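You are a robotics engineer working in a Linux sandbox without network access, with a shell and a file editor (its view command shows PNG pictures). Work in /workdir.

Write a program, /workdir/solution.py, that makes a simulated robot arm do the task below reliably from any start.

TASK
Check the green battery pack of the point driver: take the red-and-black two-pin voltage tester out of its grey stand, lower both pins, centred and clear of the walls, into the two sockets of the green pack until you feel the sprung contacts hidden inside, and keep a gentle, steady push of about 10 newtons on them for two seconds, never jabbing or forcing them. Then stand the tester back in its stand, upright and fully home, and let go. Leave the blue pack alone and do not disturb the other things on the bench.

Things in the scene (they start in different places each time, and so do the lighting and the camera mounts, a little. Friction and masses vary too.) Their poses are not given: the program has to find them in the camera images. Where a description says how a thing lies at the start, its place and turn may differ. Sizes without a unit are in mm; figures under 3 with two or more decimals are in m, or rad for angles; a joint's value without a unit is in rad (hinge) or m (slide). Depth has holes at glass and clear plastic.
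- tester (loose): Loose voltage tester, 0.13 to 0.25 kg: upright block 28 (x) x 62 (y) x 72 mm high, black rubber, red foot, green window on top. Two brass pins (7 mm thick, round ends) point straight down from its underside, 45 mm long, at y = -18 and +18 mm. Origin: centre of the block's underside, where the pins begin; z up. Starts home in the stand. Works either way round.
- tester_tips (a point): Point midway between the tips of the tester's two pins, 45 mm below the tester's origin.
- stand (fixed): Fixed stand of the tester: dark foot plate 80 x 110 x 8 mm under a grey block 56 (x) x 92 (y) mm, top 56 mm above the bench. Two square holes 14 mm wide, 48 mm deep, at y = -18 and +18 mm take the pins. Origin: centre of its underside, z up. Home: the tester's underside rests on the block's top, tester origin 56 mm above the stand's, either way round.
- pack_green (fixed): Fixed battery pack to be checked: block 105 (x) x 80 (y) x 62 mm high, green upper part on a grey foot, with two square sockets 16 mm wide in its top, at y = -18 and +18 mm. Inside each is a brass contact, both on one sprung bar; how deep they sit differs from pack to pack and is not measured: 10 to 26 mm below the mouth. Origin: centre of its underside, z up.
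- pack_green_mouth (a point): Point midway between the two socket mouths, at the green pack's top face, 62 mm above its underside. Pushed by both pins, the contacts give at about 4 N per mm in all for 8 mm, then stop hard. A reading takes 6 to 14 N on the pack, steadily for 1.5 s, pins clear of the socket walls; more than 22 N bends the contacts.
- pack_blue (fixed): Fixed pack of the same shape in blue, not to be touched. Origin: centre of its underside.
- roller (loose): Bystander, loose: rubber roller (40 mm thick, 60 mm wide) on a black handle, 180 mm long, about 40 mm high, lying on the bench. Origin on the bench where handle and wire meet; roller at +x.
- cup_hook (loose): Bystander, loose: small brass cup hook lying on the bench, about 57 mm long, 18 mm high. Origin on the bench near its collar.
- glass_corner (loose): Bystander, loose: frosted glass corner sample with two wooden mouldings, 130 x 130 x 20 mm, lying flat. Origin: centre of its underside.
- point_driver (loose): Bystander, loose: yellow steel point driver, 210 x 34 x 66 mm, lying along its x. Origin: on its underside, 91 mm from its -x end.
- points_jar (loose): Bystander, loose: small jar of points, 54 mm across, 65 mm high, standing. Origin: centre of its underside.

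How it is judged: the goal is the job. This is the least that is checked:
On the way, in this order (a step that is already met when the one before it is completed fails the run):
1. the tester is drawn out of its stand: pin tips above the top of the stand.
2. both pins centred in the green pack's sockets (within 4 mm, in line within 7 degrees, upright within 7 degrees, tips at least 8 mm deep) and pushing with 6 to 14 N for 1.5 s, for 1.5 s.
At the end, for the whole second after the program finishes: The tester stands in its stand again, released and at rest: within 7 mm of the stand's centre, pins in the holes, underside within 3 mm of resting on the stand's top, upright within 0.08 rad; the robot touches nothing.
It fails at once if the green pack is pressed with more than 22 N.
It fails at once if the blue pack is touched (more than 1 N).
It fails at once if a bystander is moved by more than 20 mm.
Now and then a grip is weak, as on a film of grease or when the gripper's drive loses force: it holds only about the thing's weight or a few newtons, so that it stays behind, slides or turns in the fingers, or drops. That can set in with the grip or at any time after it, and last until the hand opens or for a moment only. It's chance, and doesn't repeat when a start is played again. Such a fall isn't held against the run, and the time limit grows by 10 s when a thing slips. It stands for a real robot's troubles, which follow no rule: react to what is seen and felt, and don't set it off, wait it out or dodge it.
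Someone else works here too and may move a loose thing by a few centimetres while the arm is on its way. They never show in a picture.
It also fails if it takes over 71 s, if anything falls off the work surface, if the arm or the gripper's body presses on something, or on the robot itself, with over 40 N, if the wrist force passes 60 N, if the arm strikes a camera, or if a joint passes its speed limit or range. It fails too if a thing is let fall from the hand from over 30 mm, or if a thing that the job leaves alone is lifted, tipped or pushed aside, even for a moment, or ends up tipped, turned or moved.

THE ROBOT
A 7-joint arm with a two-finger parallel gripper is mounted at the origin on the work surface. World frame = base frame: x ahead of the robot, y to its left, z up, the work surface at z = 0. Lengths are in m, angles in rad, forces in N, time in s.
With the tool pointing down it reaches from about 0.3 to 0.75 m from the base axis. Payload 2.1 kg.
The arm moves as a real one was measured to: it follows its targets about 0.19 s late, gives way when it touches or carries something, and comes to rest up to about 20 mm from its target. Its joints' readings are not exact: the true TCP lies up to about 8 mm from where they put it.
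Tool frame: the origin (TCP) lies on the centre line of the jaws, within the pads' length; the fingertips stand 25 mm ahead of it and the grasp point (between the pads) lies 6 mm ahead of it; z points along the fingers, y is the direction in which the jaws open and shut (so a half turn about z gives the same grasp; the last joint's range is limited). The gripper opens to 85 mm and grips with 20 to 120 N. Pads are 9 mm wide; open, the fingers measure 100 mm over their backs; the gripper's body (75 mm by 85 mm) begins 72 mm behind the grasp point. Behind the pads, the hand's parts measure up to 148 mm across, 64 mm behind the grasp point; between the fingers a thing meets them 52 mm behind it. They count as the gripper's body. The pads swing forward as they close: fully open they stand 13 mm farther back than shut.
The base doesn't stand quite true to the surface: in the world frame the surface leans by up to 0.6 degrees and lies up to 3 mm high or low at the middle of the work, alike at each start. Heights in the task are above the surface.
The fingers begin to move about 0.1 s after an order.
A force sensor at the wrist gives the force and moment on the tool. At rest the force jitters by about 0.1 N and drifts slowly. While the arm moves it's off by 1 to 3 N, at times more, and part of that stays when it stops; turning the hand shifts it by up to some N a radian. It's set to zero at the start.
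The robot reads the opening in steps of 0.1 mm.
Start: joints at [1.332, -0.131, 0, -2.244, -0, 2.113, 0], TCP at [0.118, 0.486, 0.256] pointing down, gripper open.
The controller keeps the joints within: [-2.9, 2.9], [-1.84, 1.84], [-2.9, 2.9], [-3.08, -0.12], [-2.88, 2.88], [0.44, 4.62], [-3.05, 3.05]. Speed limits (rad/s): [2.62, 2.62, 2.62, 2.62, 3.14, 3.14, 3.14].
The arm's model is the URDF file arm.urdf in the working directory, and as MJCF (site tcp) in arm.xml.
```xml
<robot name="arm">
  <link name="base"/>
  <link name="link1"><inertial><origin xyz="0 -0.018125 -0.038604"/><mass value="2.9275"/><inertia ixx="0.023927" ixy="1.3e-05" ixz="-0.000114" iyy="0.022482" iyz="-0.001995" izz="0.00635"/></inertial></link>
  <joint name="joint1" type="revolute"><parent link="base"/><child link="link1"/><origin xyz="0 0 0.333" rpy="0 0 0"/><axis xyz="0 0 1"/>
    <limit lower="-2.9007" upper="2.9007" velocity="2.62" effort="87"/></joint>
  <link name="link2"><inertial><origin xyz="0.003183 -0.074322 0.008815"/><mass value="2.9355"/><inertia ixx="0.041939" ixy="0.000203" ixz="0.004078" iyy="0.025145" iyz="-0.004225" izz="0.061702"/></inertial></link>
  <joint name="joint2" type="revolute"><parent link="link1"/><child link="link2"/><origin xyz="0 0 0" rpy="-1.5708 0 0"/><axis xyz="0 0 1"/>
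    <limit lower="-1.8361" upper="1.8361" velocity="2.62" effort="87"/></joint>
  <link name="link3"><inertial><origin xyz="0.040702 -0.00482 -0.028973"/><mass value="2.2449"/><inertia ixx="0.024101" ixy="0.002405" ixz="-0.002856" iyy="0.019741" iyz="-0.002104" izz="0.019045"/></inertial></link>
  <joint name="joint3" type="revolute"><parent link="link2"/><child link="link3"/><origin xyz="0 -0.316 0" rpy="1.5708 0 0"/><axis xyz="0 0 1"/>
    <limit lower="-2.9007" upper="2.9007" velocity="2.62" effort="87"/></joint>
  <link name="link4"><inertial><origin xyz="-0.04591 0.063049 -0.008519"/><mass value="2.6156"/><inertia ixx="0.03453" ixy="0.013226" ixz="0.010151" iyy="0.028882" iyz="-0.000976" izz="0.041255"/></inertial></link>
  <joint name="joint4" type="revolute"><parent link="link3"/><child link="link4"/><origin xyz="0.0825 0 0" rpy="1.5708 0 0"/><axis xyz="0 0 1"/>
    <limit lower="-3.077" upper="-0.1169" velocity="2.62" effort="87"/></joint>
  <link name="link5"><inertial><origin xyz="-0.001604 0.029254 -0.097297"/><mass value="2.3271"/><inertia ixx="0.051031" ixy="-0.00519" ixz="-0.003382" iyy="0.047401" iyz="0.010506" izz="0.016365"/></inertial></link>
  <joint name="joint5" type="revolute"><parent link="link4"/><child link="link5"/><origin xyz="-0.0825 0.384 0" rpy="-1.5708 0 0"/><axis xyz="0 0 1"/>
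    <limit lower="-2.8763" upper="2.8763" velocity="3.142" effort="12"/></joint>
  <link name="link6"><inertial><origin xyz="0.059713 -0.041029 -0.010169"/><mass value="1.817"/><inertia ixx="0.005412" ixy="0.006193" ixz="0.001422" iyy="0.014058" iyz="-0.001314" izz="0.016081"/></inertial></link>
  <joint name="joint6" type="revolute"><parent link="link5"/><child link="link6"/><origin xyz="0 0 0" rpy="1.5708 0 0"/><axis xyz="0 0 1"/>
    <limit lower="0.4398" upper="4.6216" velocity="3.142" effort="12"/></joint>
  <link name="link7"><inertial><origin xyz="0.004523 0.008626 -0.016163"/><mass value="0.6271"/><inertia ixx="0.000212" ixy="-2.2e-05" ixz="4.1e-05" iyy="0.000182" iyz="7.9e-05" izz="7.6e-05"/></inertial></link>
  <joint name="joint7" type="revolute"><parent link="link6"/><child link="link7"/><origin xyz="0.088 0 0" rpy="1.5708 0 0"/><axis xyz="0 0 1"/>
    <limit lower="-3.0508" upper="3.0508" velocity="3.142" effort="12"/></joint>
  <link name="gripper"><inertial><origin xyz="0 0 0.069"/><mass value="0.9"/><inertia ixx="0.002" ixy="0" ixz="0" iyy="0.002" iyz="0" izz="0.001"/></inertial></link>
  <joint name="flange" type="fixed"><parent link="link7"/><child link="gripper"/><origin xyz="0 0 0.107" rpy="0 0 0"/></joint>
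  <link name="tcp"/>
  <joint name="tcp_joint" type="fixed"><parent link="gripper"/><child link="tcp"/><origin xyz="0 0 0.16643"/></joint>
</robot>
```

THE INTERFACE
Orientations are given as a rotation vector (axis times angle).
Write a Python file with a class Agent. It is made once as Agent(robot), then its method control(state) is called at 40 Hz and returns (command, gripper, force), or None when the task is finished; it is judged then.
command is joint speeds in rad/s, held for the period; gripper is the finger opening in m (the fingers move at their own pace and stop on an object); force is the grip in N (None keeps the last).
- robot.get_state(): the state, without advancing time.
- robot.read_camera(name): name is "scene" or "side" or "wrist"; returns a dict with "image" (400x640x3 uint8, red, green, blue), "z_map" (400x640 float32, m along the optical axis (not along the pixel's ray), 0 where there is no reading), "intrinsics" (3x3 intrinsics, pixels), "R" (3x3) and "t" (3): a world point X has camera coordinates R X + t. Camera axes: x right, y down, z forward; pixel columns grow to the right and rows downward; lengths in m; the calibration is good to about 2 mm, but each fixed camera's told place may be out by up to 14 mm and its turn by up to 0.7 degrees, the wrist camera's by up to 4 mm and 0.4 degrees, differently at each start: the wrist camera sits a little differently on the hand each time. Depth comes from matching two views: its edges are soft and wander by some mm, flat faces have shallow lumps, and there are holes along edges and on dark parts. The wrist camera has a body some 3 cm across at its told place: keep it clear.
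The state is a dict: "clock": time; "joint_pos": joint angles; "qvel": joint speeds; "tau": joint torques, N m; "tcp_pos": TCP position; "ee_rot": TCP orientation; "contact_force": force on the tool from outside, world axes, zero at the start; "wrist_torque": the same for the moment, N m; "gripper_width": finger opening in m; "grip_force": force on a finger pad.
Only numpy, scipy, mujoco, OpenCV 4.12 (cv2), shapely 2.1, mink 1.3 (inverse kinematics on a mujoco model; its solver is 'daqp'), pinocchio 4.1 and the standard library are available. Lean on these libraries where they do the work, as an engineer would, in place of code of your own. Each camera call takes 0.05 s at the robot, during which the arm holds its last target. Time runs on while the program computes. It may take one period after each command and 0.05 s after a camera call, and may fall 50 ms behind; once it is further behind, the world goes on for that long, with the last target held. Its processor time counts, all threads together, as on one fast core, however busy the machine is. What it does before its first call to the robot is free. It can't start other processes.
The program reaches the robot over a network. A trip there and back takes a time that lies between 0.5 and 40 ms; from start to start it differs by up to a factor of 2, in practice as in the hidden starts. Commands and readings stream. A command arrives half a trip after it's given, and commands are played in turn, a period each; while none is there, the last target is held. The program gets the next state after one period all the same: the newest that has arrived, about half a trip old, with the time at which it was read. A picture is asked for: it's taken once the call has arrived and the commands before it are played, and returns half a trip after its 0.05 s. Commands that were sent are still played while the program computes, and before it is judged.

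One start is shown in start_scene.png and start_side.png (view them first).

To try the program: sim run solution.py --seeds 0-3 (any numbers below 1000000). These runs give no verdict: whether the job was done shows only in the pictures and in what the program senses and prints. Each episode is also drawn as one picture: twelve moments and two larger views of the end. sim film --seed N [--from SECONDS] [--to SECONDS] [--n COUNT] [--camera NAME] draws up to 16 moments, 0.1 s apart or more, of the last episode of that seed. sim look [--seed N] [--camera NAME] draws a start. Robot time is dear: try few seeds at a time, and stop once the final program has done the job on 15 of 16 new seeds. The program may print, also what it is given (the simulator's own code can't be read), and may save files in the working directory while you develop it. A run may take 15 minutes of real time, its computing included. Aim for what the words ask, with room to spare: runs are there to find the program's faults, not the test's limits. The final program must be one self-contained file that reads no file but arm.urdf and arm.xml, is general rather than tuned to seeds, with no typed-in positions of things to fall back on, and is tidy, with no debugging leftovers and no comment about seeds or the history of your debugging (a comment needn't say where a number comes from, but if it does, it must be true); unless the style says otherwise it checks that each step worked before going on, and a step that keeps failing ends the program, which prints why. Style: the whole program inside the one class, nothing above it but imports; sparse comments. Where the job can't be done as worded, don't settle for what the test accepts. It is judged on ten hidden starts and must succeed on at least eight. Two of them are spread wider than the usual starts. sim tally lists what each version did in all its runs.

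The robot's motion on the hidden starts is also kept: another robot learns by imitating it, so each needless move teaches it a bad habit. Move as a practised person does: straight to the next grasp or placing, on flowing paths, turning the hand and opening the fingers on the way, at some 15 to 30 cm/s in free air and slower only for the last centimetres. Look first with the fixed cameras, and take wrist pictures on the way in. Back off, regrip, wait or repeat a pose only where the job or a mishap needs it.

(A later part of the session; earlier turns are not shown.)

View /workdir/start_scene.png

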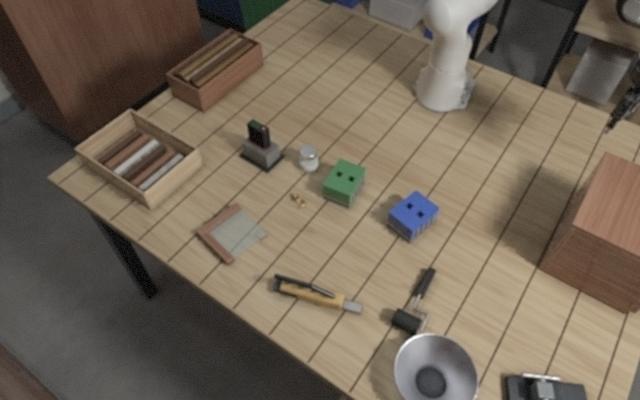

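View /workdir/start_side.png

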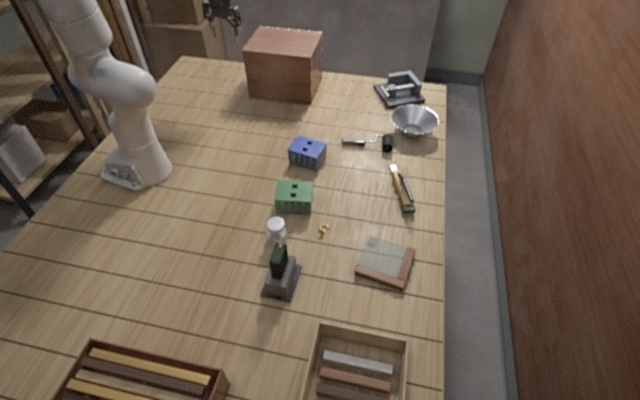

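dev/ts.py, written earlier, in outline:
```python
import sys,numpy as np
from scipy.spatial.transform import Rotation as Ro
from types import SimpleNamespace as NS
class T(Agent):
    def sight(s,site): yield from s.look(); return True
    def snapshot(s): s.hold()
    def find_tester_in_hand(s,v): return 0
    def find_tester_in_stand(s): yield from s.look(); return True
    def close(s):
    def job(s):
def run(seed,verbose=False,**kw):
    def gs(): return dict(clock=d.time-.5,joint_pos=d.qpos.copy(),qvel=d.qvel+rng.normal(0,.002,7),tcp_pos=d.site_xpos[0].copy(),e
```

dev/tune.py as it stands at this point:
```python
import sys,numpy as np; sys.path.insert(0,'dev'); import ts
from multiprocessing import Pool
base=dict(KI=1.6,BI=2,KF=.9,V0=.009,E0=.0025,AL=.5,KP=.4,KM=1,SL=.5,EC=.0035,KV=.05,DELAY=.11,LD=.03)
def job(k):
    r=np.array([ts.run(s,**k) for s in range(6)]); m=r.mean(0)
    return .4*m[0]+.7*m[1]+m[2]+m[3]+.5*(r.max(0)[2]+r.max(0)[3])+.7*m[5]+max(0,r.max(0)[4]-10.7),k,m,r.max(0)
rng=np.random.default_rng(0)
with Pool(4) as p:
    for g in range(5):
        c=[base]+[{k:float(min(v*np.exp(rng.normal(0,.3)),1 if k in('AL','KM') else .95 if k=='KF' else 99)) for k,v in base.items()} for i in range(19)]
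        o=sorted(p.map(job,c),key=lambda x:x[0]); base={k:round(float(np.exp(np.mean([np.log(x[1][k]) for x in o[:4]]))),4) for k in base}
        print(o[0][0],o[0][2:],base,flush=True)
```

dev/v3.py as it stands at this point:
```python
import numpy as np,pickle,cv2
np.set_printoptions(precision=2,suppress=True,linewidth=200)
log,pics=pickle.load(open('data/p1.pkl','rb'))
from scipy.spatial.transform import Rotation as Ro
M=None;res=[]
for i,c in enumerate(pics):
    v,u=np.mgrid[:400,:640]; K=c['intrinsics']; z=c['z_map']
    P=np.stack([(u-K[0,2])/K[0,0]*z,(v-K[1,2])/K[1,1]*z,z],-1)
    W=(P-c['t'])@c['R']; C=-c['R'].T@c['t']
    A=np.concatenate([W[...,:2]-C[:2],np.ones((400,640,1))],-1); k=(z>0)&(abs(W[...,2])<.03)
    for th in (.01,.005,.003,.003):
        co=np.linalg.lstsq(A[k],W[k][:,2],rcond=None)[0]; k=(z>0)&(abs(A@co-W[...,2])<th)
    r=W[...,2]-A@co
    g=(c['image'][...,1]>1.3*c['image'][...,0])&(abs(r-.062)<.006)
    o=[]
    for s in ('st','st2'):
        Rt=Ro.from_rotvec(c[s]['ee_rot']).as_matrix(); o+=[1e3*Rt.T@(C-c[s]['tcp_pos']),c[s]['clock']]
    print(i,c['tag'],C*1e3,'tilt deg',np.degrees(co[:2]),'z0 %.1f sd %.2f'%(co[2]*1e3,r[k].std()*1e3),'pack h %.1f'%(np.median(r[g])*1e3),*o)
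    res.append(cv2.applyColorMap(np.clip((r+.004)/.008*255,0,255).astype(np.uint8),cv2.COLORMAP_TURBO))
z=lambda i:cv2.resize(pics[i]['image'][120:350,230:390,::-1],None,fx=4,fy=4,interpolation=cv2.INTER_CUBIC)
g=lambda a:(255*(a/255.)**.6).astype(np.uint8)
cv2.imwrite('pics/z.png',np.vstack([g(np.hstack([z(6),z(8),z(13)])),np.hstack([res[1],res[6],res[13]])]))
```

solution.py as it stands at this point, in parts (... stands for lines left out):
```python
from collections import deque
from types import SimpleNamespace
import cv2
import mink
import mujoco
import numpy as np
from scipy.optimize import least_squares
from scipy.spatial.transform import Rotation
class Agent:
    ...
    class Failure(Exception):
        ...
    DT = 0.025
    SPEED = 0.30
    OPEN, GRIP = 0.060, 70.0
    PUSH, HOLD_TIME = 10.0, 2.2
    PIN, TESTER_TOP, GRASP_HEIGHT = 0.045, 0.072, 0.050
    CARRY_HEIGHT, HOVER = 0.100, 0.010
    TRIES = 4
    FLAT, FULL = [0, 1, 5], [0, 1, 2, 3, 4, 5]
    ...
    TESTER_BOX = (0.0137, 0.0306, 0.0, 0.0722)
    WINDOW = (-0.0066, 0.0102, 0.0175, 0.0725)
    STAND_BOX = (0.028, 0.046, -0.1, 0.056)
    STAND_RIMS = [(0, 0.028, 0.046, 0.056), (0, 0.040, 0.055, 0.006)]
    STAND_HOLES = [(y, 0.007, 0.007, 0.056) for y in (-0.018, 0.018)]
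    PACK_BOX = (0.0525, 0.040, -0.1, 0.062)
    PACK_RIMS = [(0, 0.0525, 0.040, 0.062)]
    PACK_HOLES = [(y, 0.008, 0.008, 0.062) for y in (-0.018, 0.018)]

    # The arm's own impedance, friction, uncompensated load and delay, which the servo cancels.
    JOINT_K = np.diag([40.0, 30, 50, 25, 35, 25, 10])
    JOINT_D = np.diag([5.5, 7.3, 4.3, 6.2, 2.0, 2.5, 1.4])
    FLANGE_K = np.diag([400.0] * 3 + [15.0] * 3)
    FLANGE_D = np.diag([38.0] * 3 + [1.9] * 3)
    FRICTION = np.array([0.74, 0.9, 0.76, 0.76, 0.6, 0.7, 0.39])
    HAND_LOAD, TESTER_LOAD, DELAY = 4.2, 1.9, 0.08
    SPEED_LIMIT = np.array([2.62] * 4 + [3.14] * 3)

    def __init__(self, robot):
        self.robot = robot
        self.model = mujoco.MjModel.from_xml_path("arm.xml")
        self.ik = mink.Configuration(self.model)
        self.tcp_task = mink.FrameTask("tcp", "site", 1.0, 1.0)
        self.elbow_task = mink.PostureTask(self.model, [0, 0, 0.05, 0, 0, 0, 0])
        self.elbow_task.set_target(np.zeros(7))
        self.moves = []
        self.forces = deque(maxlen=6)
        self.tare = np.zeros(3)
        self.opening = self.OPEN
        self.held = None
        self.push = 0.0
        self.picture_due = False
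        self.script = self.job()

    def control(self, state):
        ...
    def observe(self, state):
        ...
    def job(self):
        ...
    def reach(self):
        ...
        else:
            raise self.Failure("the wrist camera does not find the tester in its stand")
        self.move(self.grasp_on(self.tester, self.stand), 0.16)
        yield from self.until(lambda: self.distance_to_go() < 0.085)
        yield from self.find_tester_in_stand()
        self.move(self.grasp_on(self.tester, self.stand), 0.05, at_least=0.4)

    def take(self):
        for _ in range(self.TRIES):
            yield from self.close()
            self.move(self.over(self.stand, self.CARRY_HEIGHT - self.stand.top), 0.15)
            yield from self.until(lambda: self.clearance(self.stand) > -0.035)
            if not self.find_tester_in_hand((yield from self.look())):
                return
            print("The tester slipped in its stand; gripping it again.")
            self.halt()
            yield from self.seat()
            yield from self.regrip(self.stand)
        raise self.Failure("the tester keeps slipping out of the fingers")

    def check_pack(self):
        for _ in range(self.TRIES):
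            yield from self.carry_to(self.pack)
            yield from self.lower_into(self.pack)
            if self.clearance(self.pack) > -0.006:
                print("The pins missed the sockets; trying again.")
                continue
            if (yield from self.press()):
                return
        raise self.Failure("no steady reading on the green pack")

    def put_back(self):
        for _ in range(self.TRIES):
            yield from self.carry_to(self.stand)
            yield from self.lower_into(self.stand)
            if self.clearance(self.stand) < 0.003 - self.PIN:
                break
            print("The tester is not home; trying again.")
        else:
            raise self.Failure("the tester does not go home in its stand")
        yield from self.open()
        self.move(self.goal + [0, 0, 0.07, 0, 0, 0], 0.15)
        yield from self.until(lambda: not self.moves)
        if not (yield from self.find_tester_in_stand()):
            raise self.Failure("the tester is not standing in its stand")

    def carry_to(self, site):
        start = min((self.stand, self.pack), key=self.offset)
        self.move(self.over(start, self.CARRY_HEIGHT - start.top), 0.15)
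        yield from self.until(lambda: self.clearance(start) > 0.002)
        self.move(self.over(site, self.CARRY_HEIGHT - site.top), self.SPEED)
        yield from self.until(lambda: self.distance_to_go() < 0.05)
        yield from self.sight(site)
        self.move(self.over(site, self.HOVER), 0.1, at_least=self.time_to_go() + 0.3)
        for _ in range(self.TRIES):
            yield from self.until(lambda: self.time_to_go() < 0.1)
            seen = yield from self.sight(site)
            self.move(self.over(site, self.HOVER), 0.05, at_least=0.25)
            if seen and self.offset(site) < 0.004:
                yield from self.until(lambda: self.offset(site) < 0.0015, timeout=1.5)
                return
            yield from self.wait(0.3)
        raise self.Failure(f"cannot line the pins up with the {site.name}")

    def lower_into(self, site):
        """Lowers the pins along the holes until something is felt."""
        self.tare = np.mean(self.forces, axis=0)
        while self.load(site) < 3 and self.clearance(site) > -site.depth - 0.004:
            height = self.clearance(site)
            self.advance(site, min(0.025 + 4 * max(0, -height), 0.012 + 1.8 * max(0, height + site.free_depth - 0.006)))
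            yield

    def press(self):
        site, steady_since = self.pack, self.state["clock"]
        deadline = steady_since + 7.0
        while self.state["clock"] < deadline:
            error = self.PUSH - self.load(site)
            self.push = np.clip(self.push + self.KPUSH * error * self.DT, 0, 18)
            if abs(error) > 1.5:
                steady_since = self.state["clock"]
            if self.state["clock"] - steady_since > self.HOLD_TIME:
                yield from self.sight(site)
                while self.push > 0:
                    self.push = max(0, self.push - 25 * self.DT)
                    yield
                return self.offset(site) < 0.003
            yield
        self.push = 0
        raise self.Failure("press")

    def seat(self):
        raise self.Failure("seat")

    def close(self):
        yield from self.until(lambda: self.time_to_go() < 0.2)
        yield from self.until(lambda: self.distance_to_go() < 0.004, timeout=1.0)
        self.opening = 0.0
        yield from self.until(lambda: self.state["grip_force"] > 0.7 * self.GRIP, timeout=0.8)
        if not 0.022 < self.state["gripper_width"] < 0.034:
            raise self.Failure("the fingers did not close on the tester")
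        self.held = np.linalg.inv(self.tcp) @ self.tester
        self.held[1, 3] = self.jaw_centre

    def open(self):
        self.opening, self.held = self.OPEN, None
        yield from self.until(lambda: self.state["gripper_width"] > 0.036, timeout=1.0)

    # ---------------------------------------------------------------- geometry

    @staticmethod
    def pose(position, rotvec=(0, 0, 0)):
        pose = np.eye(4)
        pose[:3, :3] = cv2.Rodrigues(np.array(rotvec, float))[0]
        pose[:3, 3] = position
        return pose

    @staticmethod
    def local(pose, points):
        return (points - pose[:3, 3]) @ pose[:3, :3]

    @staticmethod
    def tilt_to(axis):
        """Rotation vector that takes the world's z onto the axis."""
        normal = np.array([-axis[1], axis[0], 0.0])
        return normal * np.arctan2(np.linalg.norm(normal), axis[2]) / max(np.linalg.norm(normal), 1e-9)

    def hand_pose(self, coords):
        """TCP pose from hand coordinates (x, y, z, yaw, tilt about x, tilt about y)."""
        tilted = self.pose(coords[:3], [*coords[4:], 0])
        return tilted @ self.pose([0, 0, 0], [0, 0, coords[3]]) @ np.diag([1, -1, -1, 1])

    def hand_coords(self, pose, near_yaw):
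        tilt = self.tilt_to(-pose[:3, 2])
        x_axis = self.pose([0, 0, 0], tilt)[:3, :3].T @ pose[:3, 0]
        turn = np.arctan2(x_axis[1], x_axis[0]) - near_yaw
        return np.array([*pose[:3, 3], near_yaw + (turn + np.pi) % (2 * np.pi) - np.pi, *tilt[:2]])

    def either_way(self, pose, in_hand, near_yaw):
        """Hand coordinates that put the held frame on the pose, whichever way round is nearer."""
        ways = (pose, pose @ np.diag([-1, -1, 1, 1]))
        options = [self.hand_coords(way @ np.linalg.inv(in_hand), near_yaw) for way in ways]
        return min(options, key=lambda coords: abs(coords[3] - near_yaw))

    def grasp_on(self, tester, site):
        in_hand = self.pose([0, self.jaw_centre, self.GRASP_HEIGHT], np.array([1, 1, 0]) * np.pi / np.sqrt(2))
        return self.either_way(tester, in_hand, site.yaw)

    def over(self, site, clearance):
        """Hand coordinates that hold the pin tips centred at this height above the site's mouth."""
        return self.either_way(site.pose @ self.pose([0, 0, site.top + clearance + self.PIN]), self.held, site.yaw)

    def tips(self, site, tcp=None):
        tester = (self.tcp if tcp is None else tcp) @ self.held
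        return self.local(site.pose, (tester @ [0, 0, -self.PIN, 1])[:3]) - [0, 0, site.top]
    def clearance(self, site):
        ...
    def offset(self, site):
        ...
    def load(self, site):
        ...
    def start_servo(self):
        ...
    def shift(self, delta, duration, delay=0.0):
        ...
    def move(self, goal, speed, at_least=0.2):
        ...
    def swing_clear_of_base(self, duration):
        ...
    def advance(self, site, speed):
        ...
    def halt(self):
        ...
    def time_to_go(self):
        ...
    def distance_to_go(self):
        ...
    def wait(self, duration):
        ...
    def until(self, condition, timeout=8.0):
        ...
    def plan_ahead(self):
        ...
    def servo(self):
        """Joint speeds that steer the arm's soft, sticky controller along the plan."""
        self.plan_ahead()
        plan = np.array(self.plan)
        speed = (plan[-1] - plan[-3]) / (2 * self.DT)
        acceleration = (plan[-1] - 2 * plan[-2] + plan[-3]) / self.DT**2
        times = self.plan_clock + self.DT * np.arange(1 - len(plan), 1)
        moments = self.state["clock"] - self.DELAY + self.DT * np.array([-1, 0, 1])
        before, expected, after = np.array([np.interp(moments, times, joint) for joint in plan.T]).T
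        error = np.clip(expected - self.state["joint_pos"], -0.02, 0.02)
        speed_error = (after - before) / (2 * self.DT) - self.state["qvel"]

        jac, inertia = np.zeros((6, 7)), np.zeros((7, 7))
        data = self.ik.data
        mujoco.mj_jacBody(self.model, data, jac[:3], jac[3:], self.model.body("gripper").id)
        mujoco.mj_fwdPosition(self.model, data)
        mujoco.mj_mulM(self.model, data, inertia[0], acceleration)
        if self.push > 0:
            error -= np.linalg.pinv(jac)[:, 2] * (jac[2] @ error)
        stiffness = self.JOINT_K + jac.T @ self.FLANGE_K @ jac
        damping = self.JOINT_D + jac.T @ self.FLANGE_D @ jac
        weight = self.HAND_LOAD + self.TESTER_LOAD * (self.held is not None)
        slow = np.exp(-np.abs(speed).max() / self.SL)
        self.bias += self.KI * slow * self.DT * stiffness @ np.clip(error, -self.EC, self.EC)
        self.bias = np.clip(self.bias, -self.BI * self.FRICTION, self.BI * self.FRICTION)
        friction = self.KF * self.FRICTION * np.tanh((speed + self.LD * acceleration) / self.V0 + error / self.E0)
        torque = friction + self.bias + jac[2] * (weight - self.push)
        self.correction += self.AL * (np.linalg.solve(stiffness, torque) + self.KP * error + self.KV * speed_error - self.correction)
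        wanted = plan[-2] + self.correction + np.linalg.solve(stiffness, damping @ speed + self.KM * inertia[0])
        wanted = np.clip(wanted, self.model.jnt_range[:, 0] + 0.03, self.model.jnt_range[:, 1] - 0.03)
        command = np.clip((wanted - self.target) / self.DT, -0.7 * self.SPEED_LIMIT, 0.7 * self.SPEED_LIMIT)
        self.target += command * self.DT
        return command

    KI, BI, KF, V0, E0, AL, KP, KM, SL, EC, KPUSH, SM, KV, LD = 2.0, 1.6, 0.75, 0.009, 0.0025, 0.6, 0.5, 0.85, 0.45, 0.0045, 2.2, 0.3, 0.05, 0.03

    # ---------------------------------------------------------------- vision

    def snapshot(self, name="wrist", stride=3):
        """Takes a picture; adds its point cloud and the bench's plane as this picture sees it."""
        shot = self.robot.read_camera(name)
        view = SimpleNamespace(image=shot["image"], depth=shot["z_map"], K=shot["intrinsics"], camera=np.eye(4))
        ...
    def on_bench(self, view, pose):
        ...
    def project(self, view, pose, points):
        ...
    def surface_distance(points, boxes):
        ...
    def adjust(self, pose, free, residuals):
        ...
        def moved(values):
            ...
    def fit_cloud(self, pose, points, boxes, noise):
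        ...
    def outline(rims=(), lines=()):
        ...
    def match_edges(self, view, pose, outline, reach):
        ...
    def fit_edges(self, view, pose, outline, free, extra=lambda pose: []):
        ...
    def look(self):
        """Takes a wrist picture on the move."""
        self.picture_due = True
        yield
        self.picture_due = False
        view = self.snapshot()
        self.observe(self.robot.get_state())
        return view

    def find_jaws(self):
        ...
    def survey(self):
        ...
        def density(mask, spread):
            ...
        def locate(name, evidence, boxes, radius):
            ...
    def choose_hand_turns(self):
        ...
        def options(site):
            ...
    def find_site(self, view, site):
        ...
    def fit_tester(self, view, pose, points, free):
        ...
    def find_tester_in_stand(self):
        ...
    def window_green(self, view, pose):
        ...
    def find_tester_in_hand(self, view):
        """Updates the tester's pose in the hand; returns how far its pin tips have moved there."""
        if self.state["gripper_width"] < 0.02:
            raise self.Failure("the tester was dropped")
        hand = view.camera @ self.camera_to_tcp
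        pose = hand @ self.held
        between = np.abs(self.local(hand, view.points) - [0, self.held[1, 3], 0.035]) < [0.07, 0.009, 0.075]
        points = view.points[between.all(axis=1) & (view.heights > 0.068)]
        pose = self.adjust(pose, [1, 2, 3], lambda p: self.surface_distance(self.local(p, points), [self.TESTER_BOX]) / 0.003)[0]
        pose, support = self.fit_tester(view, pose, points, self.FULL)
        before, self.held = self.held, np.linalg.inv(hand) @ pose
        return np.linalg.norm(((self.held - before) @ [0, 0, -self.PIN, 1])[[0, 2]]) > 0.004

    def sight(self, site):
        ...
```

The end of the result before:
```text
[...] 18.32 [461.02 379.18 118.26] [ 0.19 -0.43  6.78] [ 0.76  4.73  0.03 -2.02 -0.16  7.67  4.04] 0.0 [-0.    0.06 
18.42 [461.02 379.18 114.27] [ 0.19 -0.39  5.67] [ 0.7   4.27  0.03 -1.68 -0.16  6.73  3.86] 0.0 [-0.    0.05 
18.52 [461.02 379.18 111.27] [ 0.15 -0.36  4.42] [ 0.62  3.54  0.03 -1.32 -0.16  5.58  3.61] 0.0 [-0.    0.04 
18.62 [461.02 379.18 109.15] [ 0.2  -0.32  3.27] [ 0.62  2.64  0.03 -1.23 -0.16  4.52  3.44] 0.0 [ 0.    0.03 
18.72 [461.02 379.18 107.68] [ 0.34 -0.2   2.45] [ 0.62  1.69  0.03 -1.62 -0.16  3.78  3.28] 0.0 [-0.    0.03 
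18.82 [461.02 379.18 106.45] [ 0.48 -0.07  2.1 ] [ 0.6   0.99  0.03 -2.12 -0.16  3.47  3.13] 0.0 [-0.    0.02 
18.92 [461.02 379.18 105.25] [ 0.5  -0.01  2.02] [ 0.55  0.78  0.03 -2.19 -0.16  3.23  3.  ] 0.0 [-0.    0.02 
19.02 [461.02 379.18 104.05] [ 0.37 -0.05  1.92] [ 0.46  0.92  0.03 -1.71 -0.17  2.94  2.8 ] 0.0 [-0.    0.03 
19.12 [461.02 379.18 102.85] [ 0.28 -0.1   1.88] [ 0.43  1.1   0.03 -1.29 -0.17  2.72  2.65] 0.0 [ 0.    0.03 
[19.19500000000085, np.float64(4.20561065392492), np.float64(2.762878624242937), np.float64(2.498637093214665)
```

```bash
cd /workdir; export OMP_NUM_THREADS=1 OPENBLAS_NUM_THREADS=1; python - <<'E'
s=open('solution.py').read()
a=s.index("        jac, inertia = "); b=s.index("        if self.push > 0:")
s=s[:a]+'''        data, jac = self.dynamics, np.zeros((6, 7))
        data.qpos, data.qvel, data.qacc = plan[-2], speed, acceleration
        mujoco.mj_inverse(self.model, data)
        mujoco.mj_jacBody(self.model, data, jac[:3], jac[3:], self.model.body("gripper").id)
'''+s[b:]
s=s.replace("self.KM * inertia[0]","data.qfrc_inverse")
s=s.replace('''        self.ik = mink''','''        self.model.opt.gravity[:] = 0
        self.dynamics = mujoco.MjData(self.model)
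        self.ik = mink''')
s=s.replace("        slow = np.exp(-np.abs(speed).max() / self.SL)\n","        slow = np.exp(-(np.abs(speed).max() / self.SL) ** 2)\n        self.bias *= 1 - self.LK * (1 - slow)\n").replace("KV, LD = ","KV, LD, LK = ").replace("0.05, 0.03\n","0.05, 0.03, 0.05\n")
open('solution.py','w').write(s)
s=open('dev/tune.py').read()
s=s.replace("base=dict(KI=1.6,BI=2,KF=.9,V0=.009,E0=.0025,AL=.5,KP=.4,KM=1,SL=.5,EC=.0035,KV=.05,DELAY=.11,LD=.03)","base=dict(KI=3,BI=1.5,KF=.9,V0=.009,E0=.0025,AL=.5,KP=.6,SL=.15,EC=.004,KV=.05,LD=.03,LK=.05)").replace("range(5)","range(6)").replace("ts.run(s,**k)","ts.run(s,DELAY=.1,**k)")
open('dev/tune.py','w').write(s)
E
python dev/tune.py
```

```text
23.33982109505396 (array([18.3 ,  8.12,  3.61,  2.34, 10.16,  1.34]), array([19.1 ,  9.36,  4.17,  2.72, 10.27,  1.51])) {'KI': 1.9331, 'BI': 1.5269, 'KF': 0.7453, 'V0': 0.0119, 'E0': 0.0022, 'AL': 0.4837, 'KP': 0.6077, 'SL': 0.1814, 'EC': 0.0041, 'KV': 0.0613, 'LD': 0.0334, 'LK': 0.0598}
22.2907922154824 (array([19.3 ,  4.65,  3.48,  2.55, 10.6 ,  1.28]), array([20.77,  6.51,  4.52,  2.82, 11.42,  1.4 ])) {'KI': 1.4272, 'BI': 1.9199, 'KF': 0.7852, 'V0': 0.0117, 'E0': 0.0022, 'AL': 0.3606, 'KP': 0.5647, 'SL': 0.167, 'EC': 0.004, 'KV': 0.0616, 'LD': 0.0446, 'LK': 0.054}
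20.715021996183246 (array([19.52,  4.38,  2.83,  2.52, 10.14,  1.05]), array([21.3 ,  8.01,  4.22,  3.29, 10.27,  1.18])) {'KI': 1.2472, 'BI': 1.7852, 'KF': 0.8538, 'V0': 0.014, 'E0': 0.0029, 'AL': 0.306, 'KP': 0.6001, 'SL': 0.1827, 'EC': 0.0041, 'KV': 0.0525, 'LD': 0.0427, 'LK': 0.059}
19.493049871669786 (array([20.63,  3.66,  2.36,  2.81, 10.38,  0.88]), array([21.97,  4.52,  2.52,  3.27, 10.48,  0.99])) {'KI': 1.2282, 'BI': 1.7644, 'KF': 0.95, 'V0': 0.0138, 'E0': 0.0033, 'AL': 0.2421, 'KP': 0.4583, 'SL': 0.1787, 'EC': 0.0042, 'KV': 0.0432, 'LD': 0.0405, 'LK': 0.0559}
19.308771016329644 (array([20.17,  3.98,  2.34,  2.72, 10.32,  0.94]), array([21.52,  5.05,  2.49,  2.98, 10.39,  1.05])) {'KI': 1.1098, 'BI': 1.8147, 'KF': 0.9038, 'V0': 0.012, 'E0': 0.0038, 'AL': 0.2449, 'KP': 0.4364, 'SL': 0.1797, 'EC': 0.004, 'KV': 0.0389, 'LD': 0.0324, 'LK': 0.0692}
20.167220971133606 (array([21.24,  3.96,  2.35,  2.9 , 10.3 ,  0.86]), array([22.45,  4.16,  2.85,  3.24, 10.44,  0.96])) {'KI': 1.081, 'BI': 1.8655, 'KF': 0.9382, 'V0': 0.0129, 'E0': 0.0041, 'AL': 0.2215, 'KP': 0.3662, 'SL': 0.2233, 'EC': 0.0037, 'KV': 0.039, 'LD': 0.0334, 'LK': 0.0564}
```

```bash
cd /workdir; export OMP_NUM_THREADS=1 OPENBLAS_NUM_THREADS=1; cat > dev/plot.py <<'E'
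import numpy as np,cv2
def panel(t,Y,lim,name,W=1800,H=150):
    im=np.full((H,W,3),255,np.uint8); T=22
    for k in range(T): cv2.line(im,(int(k/T*W),0),(int(k/T*W),H),(230,230,230))
    for y in (.25,.5,.75,1): cv2.line(im,(0,int(H*y)-1),(W,int(H*y)-1),(200,200,200) if y<1 else (0,0,0))
    for y,c in zip(np.array(Y).T,[(0,0,255),(0,160,0),(255,0,0),(0,0,0),(200,0,200),(0,180,220),(200,200,0)]):
        cv2.polylines(im,[np.c_[np.array(t)/T*W,H/2-np.clip(y/lim,-1,1)*H/2].astype(np.int32)],False,c,1,cv2.LINE_AA)
    cv2.putText(im,'%s +-%g'%(name,lim),(5,15),0,.5,(0,0,0)); return im
E
python - <<'E'
import sys; sys.path.insert(0,'dev'); import ts,plot,numpy as np,cv2
ims=[]
for seed in (0,1,2):
    R=[]; c=ts.T.control
    def w(s,st):
        o=c(s,st)
        if o is not None:
            P=np.array(s.plan); ex=(P[-5]+P[-6])/2
            R.append((st['clock'],(ex-st['joint_pos'])*1e3,st['tcp_pos'],s.tips(min((s.stand,s.pack),key=s.offset))*1e3*[1,1,.1] if s.held is not None else np.zeros(3)))
        return o
    ts.T.control=w; print(ts.run(seed,DELAY=.1,KI=2,BI=1.5,KF=.9,V0=.011,E0=.0025,AL=.5,KP=.6,SL=.15,EC=.004,KV=.05,LD=.03,LK=.05)); ts.T.control=c
    t=np.array([r[0] for r in R]); p=np.array([r[2] for r in R])
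    ims+=[plot.panel(t,[r[1] for r in R],20,'jerr'),plot.panel(t,np.gradient(p,t,axis=0),.4,'v'),plot.panel(t,[r[3] for r in R],6,'tips')]
cv2.imwrite('pics/z.png',np.vstack(ims))
E
```

View /workdir/pics/z.png

```text
[19.39500000000095, np.float64(7.079461831198553), np.float64(4.665142704424702), np.float64(2.5994411487577094), np.float64(10.359028812906622), np.float64(1.324349726263743)]
[18.595000000000542, np.float64(7.408061532336454), np.float64(2.383353102386968), np.float64(1.982325818520714), np.float64(10.01691201648841), np.float64(1.351908141623442)]
[18.870000000000683, np.float64(5.894505203560434), np.float64(5.467188446519024), np.float64(2.605861836101165), np.float64(13.59704707129844), np.float64(1.3005126211791391)]
```

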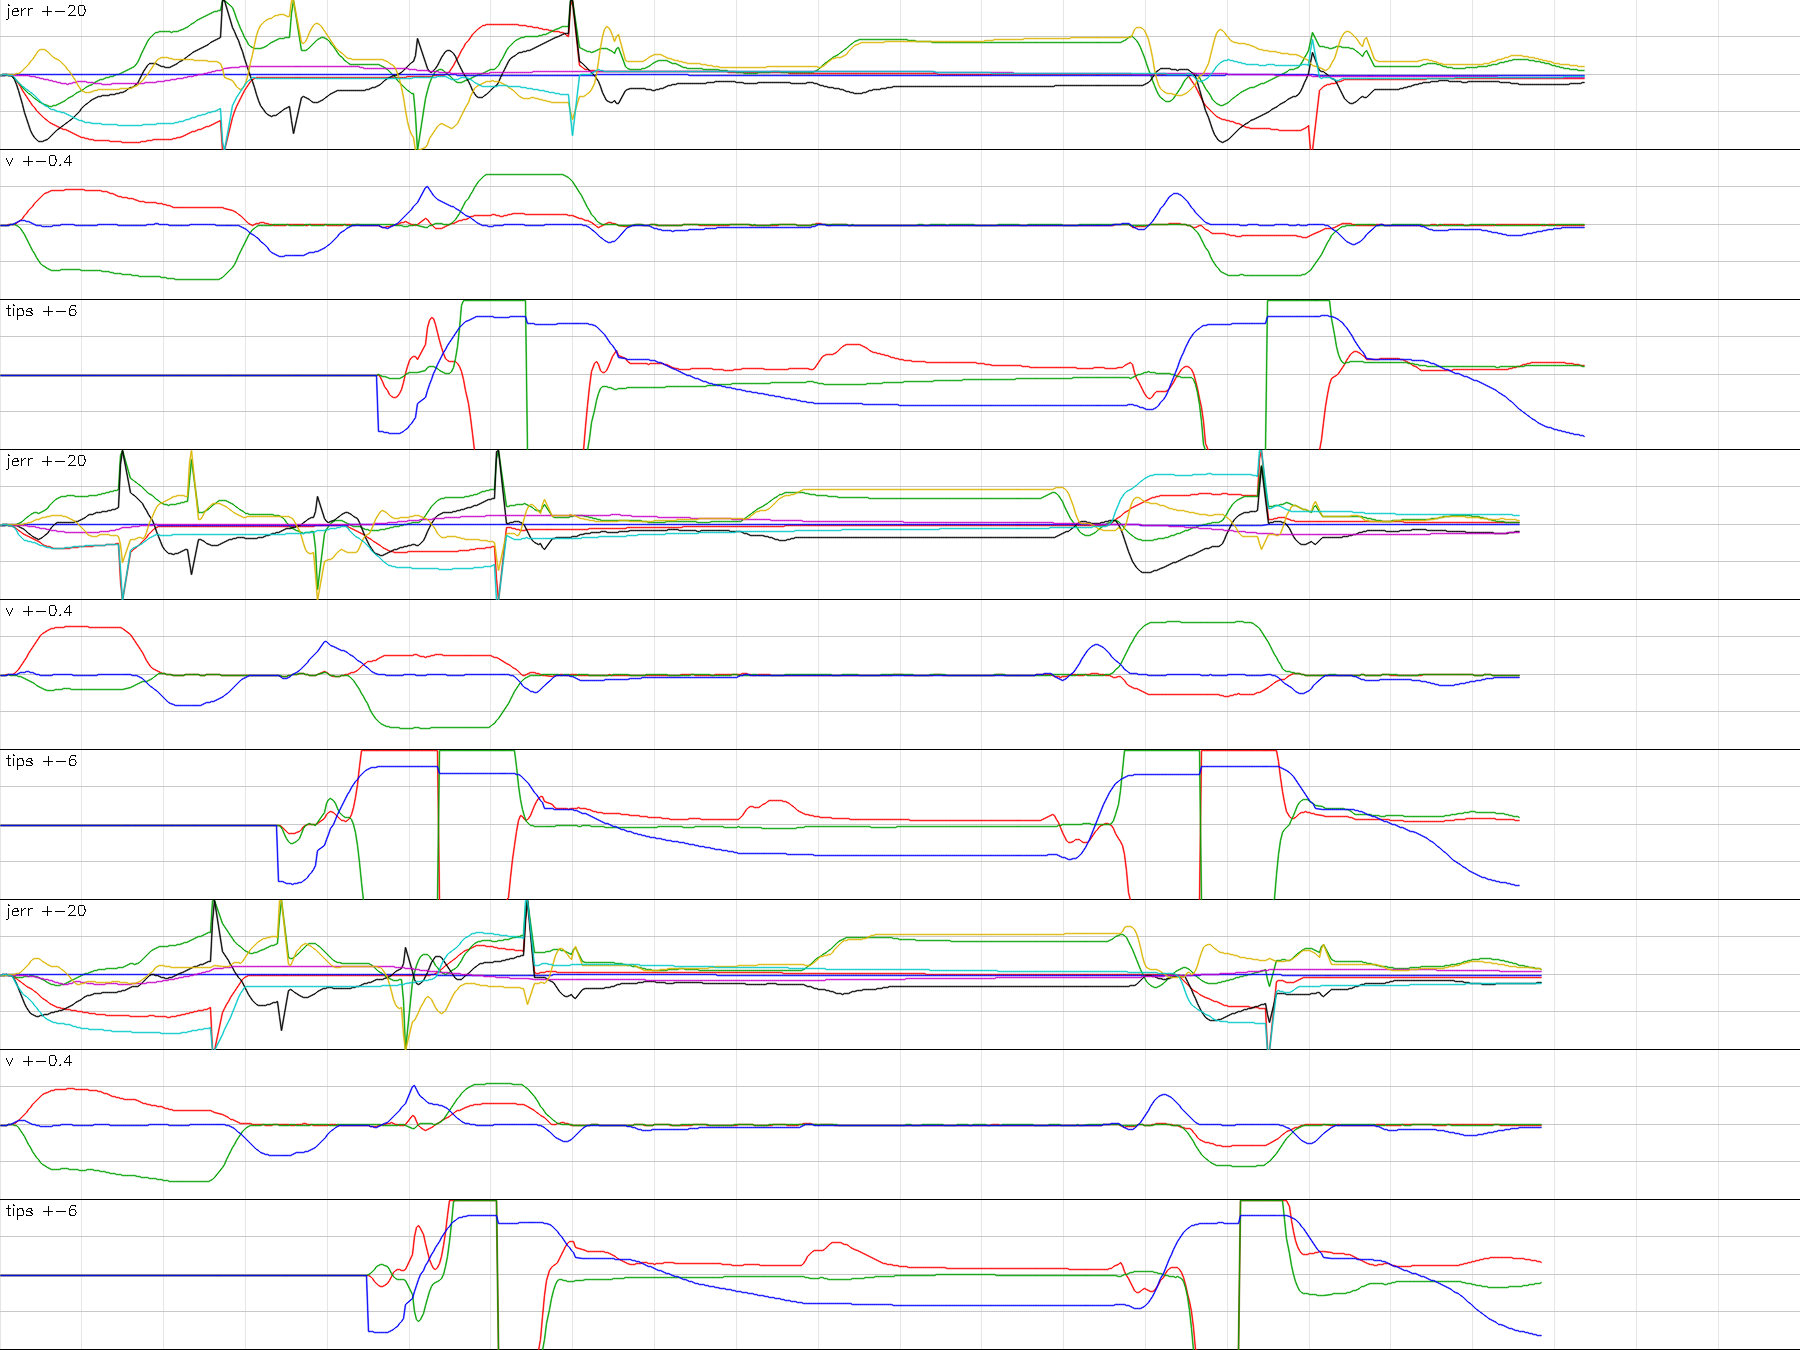

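```bash
cd /workdir; python - <<'E'
s=open('solution.py').read()
import re
s=re.sub(r"    KI, BI, KF.*","    KI, BI, KF, V0, E0, AL, KP, SL, EC, KPUSH, SM, KV, LD, LK = 2.0, 1.5, 0.9, 0.011, 0.0025, 0.45, 0.55, 0.18, 0.004, 2.5, 0.25, 0.05, 0.03, 0.05",s)
s=s.replace("4.2, 1.9, 0.08","4.2, 1.9, 0.10")
a=s.index("    def take(self):"); b=s.index("    # ---------------------------------------------------------------- geometry")
s=s[:a]+'''    def take(self):
        yield from self.close()
        for _ in range(self.TRIES):
            self.move(self.over(self.stand, self.CARRY_HEIGHT - self.stand.top), 0.11)
            yield from self.until(lambda: self.clearance(self.stand) > -0.028)
            self.find_tester_in_hand((yield from self.look()))
            if not self.slipped:
                return
            self.halt()
            yield from self.insert(self.stand)
        raise self.Failure("the tester keeps slipping out of the fingers")

    def check_pack(self):
        yield from self.carry_to(self.pack)
        for _ in range(self.TRIES):
            if (yield from self.insert(self.pack)) and (yield from self.press()):
                return
        raise self.Failure("no steady reading on the green pack")

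    def put_back(self):
        yield from self.carry_to(self.stand)
        for _ in range(self.TRIES):
            yield from self.line_up(self.stand)
            yield from self.lower_into(self.stand)
            if self.clearance(self.stand) < 0.0025 - self.PIN:
                break
            print("The tester is not home; trying again.")
        else:
            raise self.Failure("the tester does not go home in its stand")
        yield from self.open(self.OPEN)
        self.held = None
        self.move(self.goal + [0, 0, 0.06, 0, 0, 0], 0.15)
        yield from self.until(lambda: not self.moves)
        if not (yield from self.find_tester_in_stand()):
            raise self.Failure("the tester is not standing in its stand")

    def carry_to(self, site):
        start = min((self.stand, self.pack), key=self.offset)
        self.move(self.over(start, self.CARRY_HEIGHT - start.top), 0.11)
        yield from self.until(lambda: self.clearance(start) > 0.002)
        self.move(self.over(site, self.CARRY_HEIGHT - site.top), self.SPEED)
        while self.time_to_go() > 0.9:
            yield from self.wait(0.4)
            self.find_tester_in_hand((yield from self.look()))
            if self.slipped:
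                self.move(self.over(site, self.CARRY_HEIGHT - site.top), self.SPEED)
        yield from self.until(lambda: self.time_to_go() < 0.3)
        yield from self.sight(site)
        self.move(self.over(site, self.HOVER), 0.1, at_least=0.6)
        self.arriving = True

    def line_up(self, site):
        """Centres the pins just above the holes, or just off the bottom if they are already in."""
        height = min(self.HOVER, self.clearance(site) + 0.004) if self.clearance(site) < -0.004 else self.HOVER
        self.move(self.over(site, height), 0.05)
        for _ in range(self.TRIES):
            yield from self.until(lambda: self.time_to_go() < 0.1)
            seen = yield from self.sight(site)
            self.move(self.over(site, height), 0.05, at_least=0.3)
            if seen and self.offset(site) < 0.004:
                yield from self.until(lambda: self.offset(site) < 0.0015, timeout=1.0)
                return
        raise self.Failure(f"cannot line the pins up with the {site.name}")

    def lower_into(self, site):
        """Lowers the pins along the holes until something is felt, and looks where they are."""
        self.tare = np.mean(self.forces, axis=0)
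        while self.load(site) < 3 and self.clearance(site) > -site.depth - 0.004:
            if abs(self.load(site)) < 1.5:
                self.tare += 0.03 * (self.state["contact_force"] - self.tare)
            height = self.clearance(site)
            self.advance(site, min(0.03 + 4 * max(0, -height), 0.012 + 2 * max(0, height + site.free_depth - 0.005)))
            yield
        yield from self.sight(site)

    def insert(self, site):
        """Says whether the pins rest in the holes, firmly held. A slipped tester is gripped anew there."""
        yield from self.line_up(site)
        yield from self.lower_into(site)
        if self.clearance(site) > -0.006:
            print(f"The pins missed the holes of the {site.name}; trying again.")
            return False
        if self.slipped:
            yield from self.regrip(site)
            return False
        return True

    def press(self):
        """Pushes on the contacts; says whether the push was steady, long enough and centred."""
        site, touch = self.pack, self.clearance(self.pack)
        steady_since = began = self.state["clock"]
        self.push = 2.0
        while self.state["clock"] - steady_since < self.HOLD_TIME:
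            error = self.PUSH - self.load(site)
            self.push = np.clip(self.push + self.KPUSH * error * self.DT, 0.1, 18)
            if abs(error) > 1.5:
                steady_since = self.state["clock"]
            sinking = touch - self.clearance(site) > 0.0045
            if sinking or steady_since > began + 4:
                break
            yield
        done = self.state["clock"] - steady_since >= self.HOLD_TIME
        if not done:
            self.push = min(self.push, 2.0)
        yield from self.sight(site)
        done = done and self.offset(site) < 0.003
        while self.push > 0:
            self.push = max(0, self.push - 30 * self.DT)
            yield
        if self.slipped:
            yield from self.regrip(site)
        return done

    def regrip(self, site):
        """Grips afresh while the holes carry the tester and the fingers keep it from tipping."""
        print(f"The tester slipped; gripping it again in the {site.name}.")
        self.tester = site.pose @ self.pose([0, 0, site.top + self.clearance(site) + self.PIN])
        if (self.tester[:3, 1] @ (self.tcp @ self.held)[:3, 1]) < 0:
            self.tester = self.tester @ np.diag([-1, -1, 1, 1])
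        yield from self.open(0.038)
        self.move(self.grasp_on(self.tester, site), 0.06)
        yield from self.close()
        yield from self.sight(site)
        self.slipped = False

    def close(self):
        yield from self.until(lambda: self.time_to_go() < 0.2)
        yield from self.until(lambda: self.distance_to_go() < 0.004, timeout=1.0)
        self.opening = 0.0
        yield from self.wait(0.15)
        yield from self.until(lambda: self.state["grip_force"] > 0.7 * self.GRIP, timeout=0.6)
        if not 0.022 < self.state["gripper_width"] < 0.034:
            raise self.Failure("the fingers did not close on the tester")
        self.held = np.linalg.inv(self.tcp) @ self.tester
        self.held[1, 3] = self.jaw_centre
        self.gripped = self.held

    def open(self, width):
        self.opening = width
        yield from self.until(lambda: self.state["gripper_width"] > 0.036, timeout=1.0)

'''+s[b:]
s=s.replace("        self.arriving = True\n","")
s=s.replace('''        before, self.held = self.held, np.linalg.inv(hand) @ pose
        return np.linalg.norm(((self.held - before) @ [0, 0, -self.PIN, 1])[[0, 2]]) > 0.004''','''        self.held = np.linalg.inv(hand) @ pose
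        moved = (self.held - self.gripped) @ [0, 0, -self.PIN, 1]
        self.slipped |= abs(moved[2]) > 0.003 or abs(moved[0]) > 0.006''')
s=s.replace("        self.picture_due = False\n        self.script","        self.picture_due = self.slipped = False\n        self.script")
s=s.replace("        yield from self.sight(site)\n        self.slipped = False","        yield from self.sight(site)\n        self.gripped, self.slipped = self.held, False")
open('solution.py','w').write(s)
s=open('dev/dbg.py').read()
s=s.replace("'held',o,","'held',s.slipped,")
s=s.replace("print(f)\n","print(f); s.summary()\n")
s+='''    def summary(s):
        o=[]
        for si in (s.stand,s.pack):
            T=np.array([l['tips'] for l in s.L if l.get('site')==si.name and l['tips'][2]<0 and np.hypot(*l['tips'][:2])<.02]).reshape(-1,3)
            if len(T): o.append('%s maxoff %s depth %.1f'%(si.name,np.abs(T[:,:2]).max(0)*1e3,T[:,2].min()*1e3))
        F=[(l['contact_force']-l['tare'])[2] for l in s.L if 'press' in l['tag']]
        g=[l['grip_force'] for l in s.L if l['open']==0 and 'close' not in l['tag']]
        print(*o,'Fmax %.1f'%max(F+[0]),'grip min %.0f'%min(g+[99]),'stand',show(s.stand.pose)[[0,1,5]],'pack',show(s.pack.pose)[[0,1,5]]); print(s.ev[-1])
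'''
open('dev/dbg.py','w').write(s)
E
sim run dev/dbg.py --seeds 5-12 | grep -v drawn
```

```text
seed 5: ran (21.06 s, 0.23 s of it while the program computed)
  peaks (forces smoothed over 0.04 s; joint_speed as a share of its limit): {'wrist_N': 8.04, 'joint_speed': 0.26}
  printed:
    Pack checked; the tester is back in its stand.
    /workdir/data/run_216600_9397.pkl
    stand maxoff [1.8 1.3] depth -45.0 green pack maxoff [3.  0.7] depth -21.3 Fmax 10.2 grip min 69 stand [583.1 297.2 -11.7] pack [ 519.  -229.7  -21.5]
    19.65 tester True [176, 27] [ 0.1  0.3 56.   0.   0.  -1.4]
seed 6: ran (23.52 s, 0.22 s of it while the program computed)
  peaks (forces smoothed over 0.04 s; joint_speed as a share of its limit): {'wrist_N': 9.13, 'joint_speed': 0.25}
  printed:
    The tester slipped; gripping it again in the green pack.
    Pack checked; the tester is back in its stand.
    /workdir/data/run_216611_9398.pkl
    stand maxoff [4.  1.3] depth -45.0 green pack maxoff [2.5 1.1] depth -17.5 Fmax 10.3 grip min 27 stand [555.2 159.6  -6.8] pack [ 626.1 -198.6   -8. ]
    22.09 tester True [176, 26] [-0.7  0.1 56.   0.   0.  -0.6]
seed 7: ran (20.6 s, 0.23 s of it while the program computed)
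  peaks (forces smoothed over 0.04 s; joint_speed as a share of its limit): {'wrist_N': 8.17, 'joint_speed': 0.32}
  printed:
    Pack checked; the tester is back in its stand.
    /workdir/data/run_216603_9399.pkl
    stand maxoff [1.5 1.7] depth -45.3 green pack maxoff [2.3 2.1] depth -19.0 Fmax 10.5 grip min 52 stand [586.8 389.9 -14.3] pack [553.2 -85.2  14.6]
    19.22 tester True [165, 36] [ 0.9  0.7 56.   0.   0.   0.6]
seed 8: ran (24.02 s, 0.07 s of it while the program computed)
  peaks (forces smoothed over 0.04 s; joint_speed as a share of its limit): {'wrist_N': 8.37, 'joint_speed': 0.32}
  printed:
    Pack checked; the tester is back in its stand.
    /workdir/data/run_216612_9402.pkl
    stand maxoff [1.  2.1] depth -45.2 green pack maxoff [2.1 1.5] depth -20.2 Fmax 10.2 grip min 69 stand [ 519.4 -328.5   14.3] pack [445.9 333.2  -6.4]
    22.65 tester True [175, 29] [-2.5 -2.7 56.   0.   0.  -0.7]
seed 9: ran (20.62 s, 0.15 s of it while the program computed)
  peaks (forces smoothed over 0.04 s; joint_speed as a share of its limit): {'wrist_N': 8.08, 'joint_speed': 0.3}
  printed:
    Pack checked; the tester is back in its stand.
    /workdir/data/run_216639_13262.pkl
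    stand maxoff [1.6 1.3] depth -45.2 green pack maxoff [3.4 1.3] depth -24.6 Fmax 10.4 grip min 69 stand [520.7 240.5  14. ] pack [506.   76.6  18.7]
    19.25 tester True [170, 29] [-1.4 -0.1 56.   0.   0.  -1.6]
seed 10: ran (20.08 s, 0.19 s of it while the program computed)
  peaks (forces smoothed over 0.04 s; joint_speed as a share of its limit): {'wrist_N': 8.33, 'joint_speed': 0.37}
  printed:
    Pack checked; the tester is back in its stand.
    /workdir/data/run_216638_13891.pkl
    stand maxoff [3.5 2.3] depth -45.0 green pack maxoff [2.  1.9] depth -17.5 Fmax 10.2 grip min 69 stand [579.  237.  -18.3] pack [637.4  50.8  15.3]
    18.71 tester True [164, 24] [ 2.2  0.5 56.   0.   0.  -0.5]
seed 11: ran (22.85 s, 0.16 s of it while the program computed)
  peaks (forces smoothed over 0.04 s; joint_speed as a share of its limit): {'wrist_N': 8.77, 'joint_speed': 0.43}
  printed:
    Pack checked; the tester is back in its stand.
    /workdir/data/run_216655_14605.pkl
    stand maxoff [1.1 1.5] depth -45.3 green pack maxoff [2.4 1.7] depth -21.5 Fmax 10.2 grip min 69 stand [ 627.8 -310.7  -24.7] pack [500.3 233.6 -17.3]
    21.55 tester True [179, 32] [ 1.7 -1.2 56.   0.   0.   0.4]
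seed 12: ran (21.27 s, 0.15 s of it while the program computed)
  peaks (forces smoothed over 0.04 s; joint_speed as a share of its limit): {'wrist_N': 8.65, 'joint_speed': 0.31}
  printed:
    Pack checked; the tester is back in its stand.
    /workdir/data/run_216651_14649.pkl
    stand maxoff [0.8 1.7] depth -45.1 green pack maxoff [2.7 0.6] depth -14.6 Fmax 10.3 grip min 69 stand [604.2 335.7 -17.1] pack [482.1 -86.8 -18.4]
    19.91 tester True [165, 38] [ 1.4  0.1 56.   0.   0.  -0.2]
8 run
```

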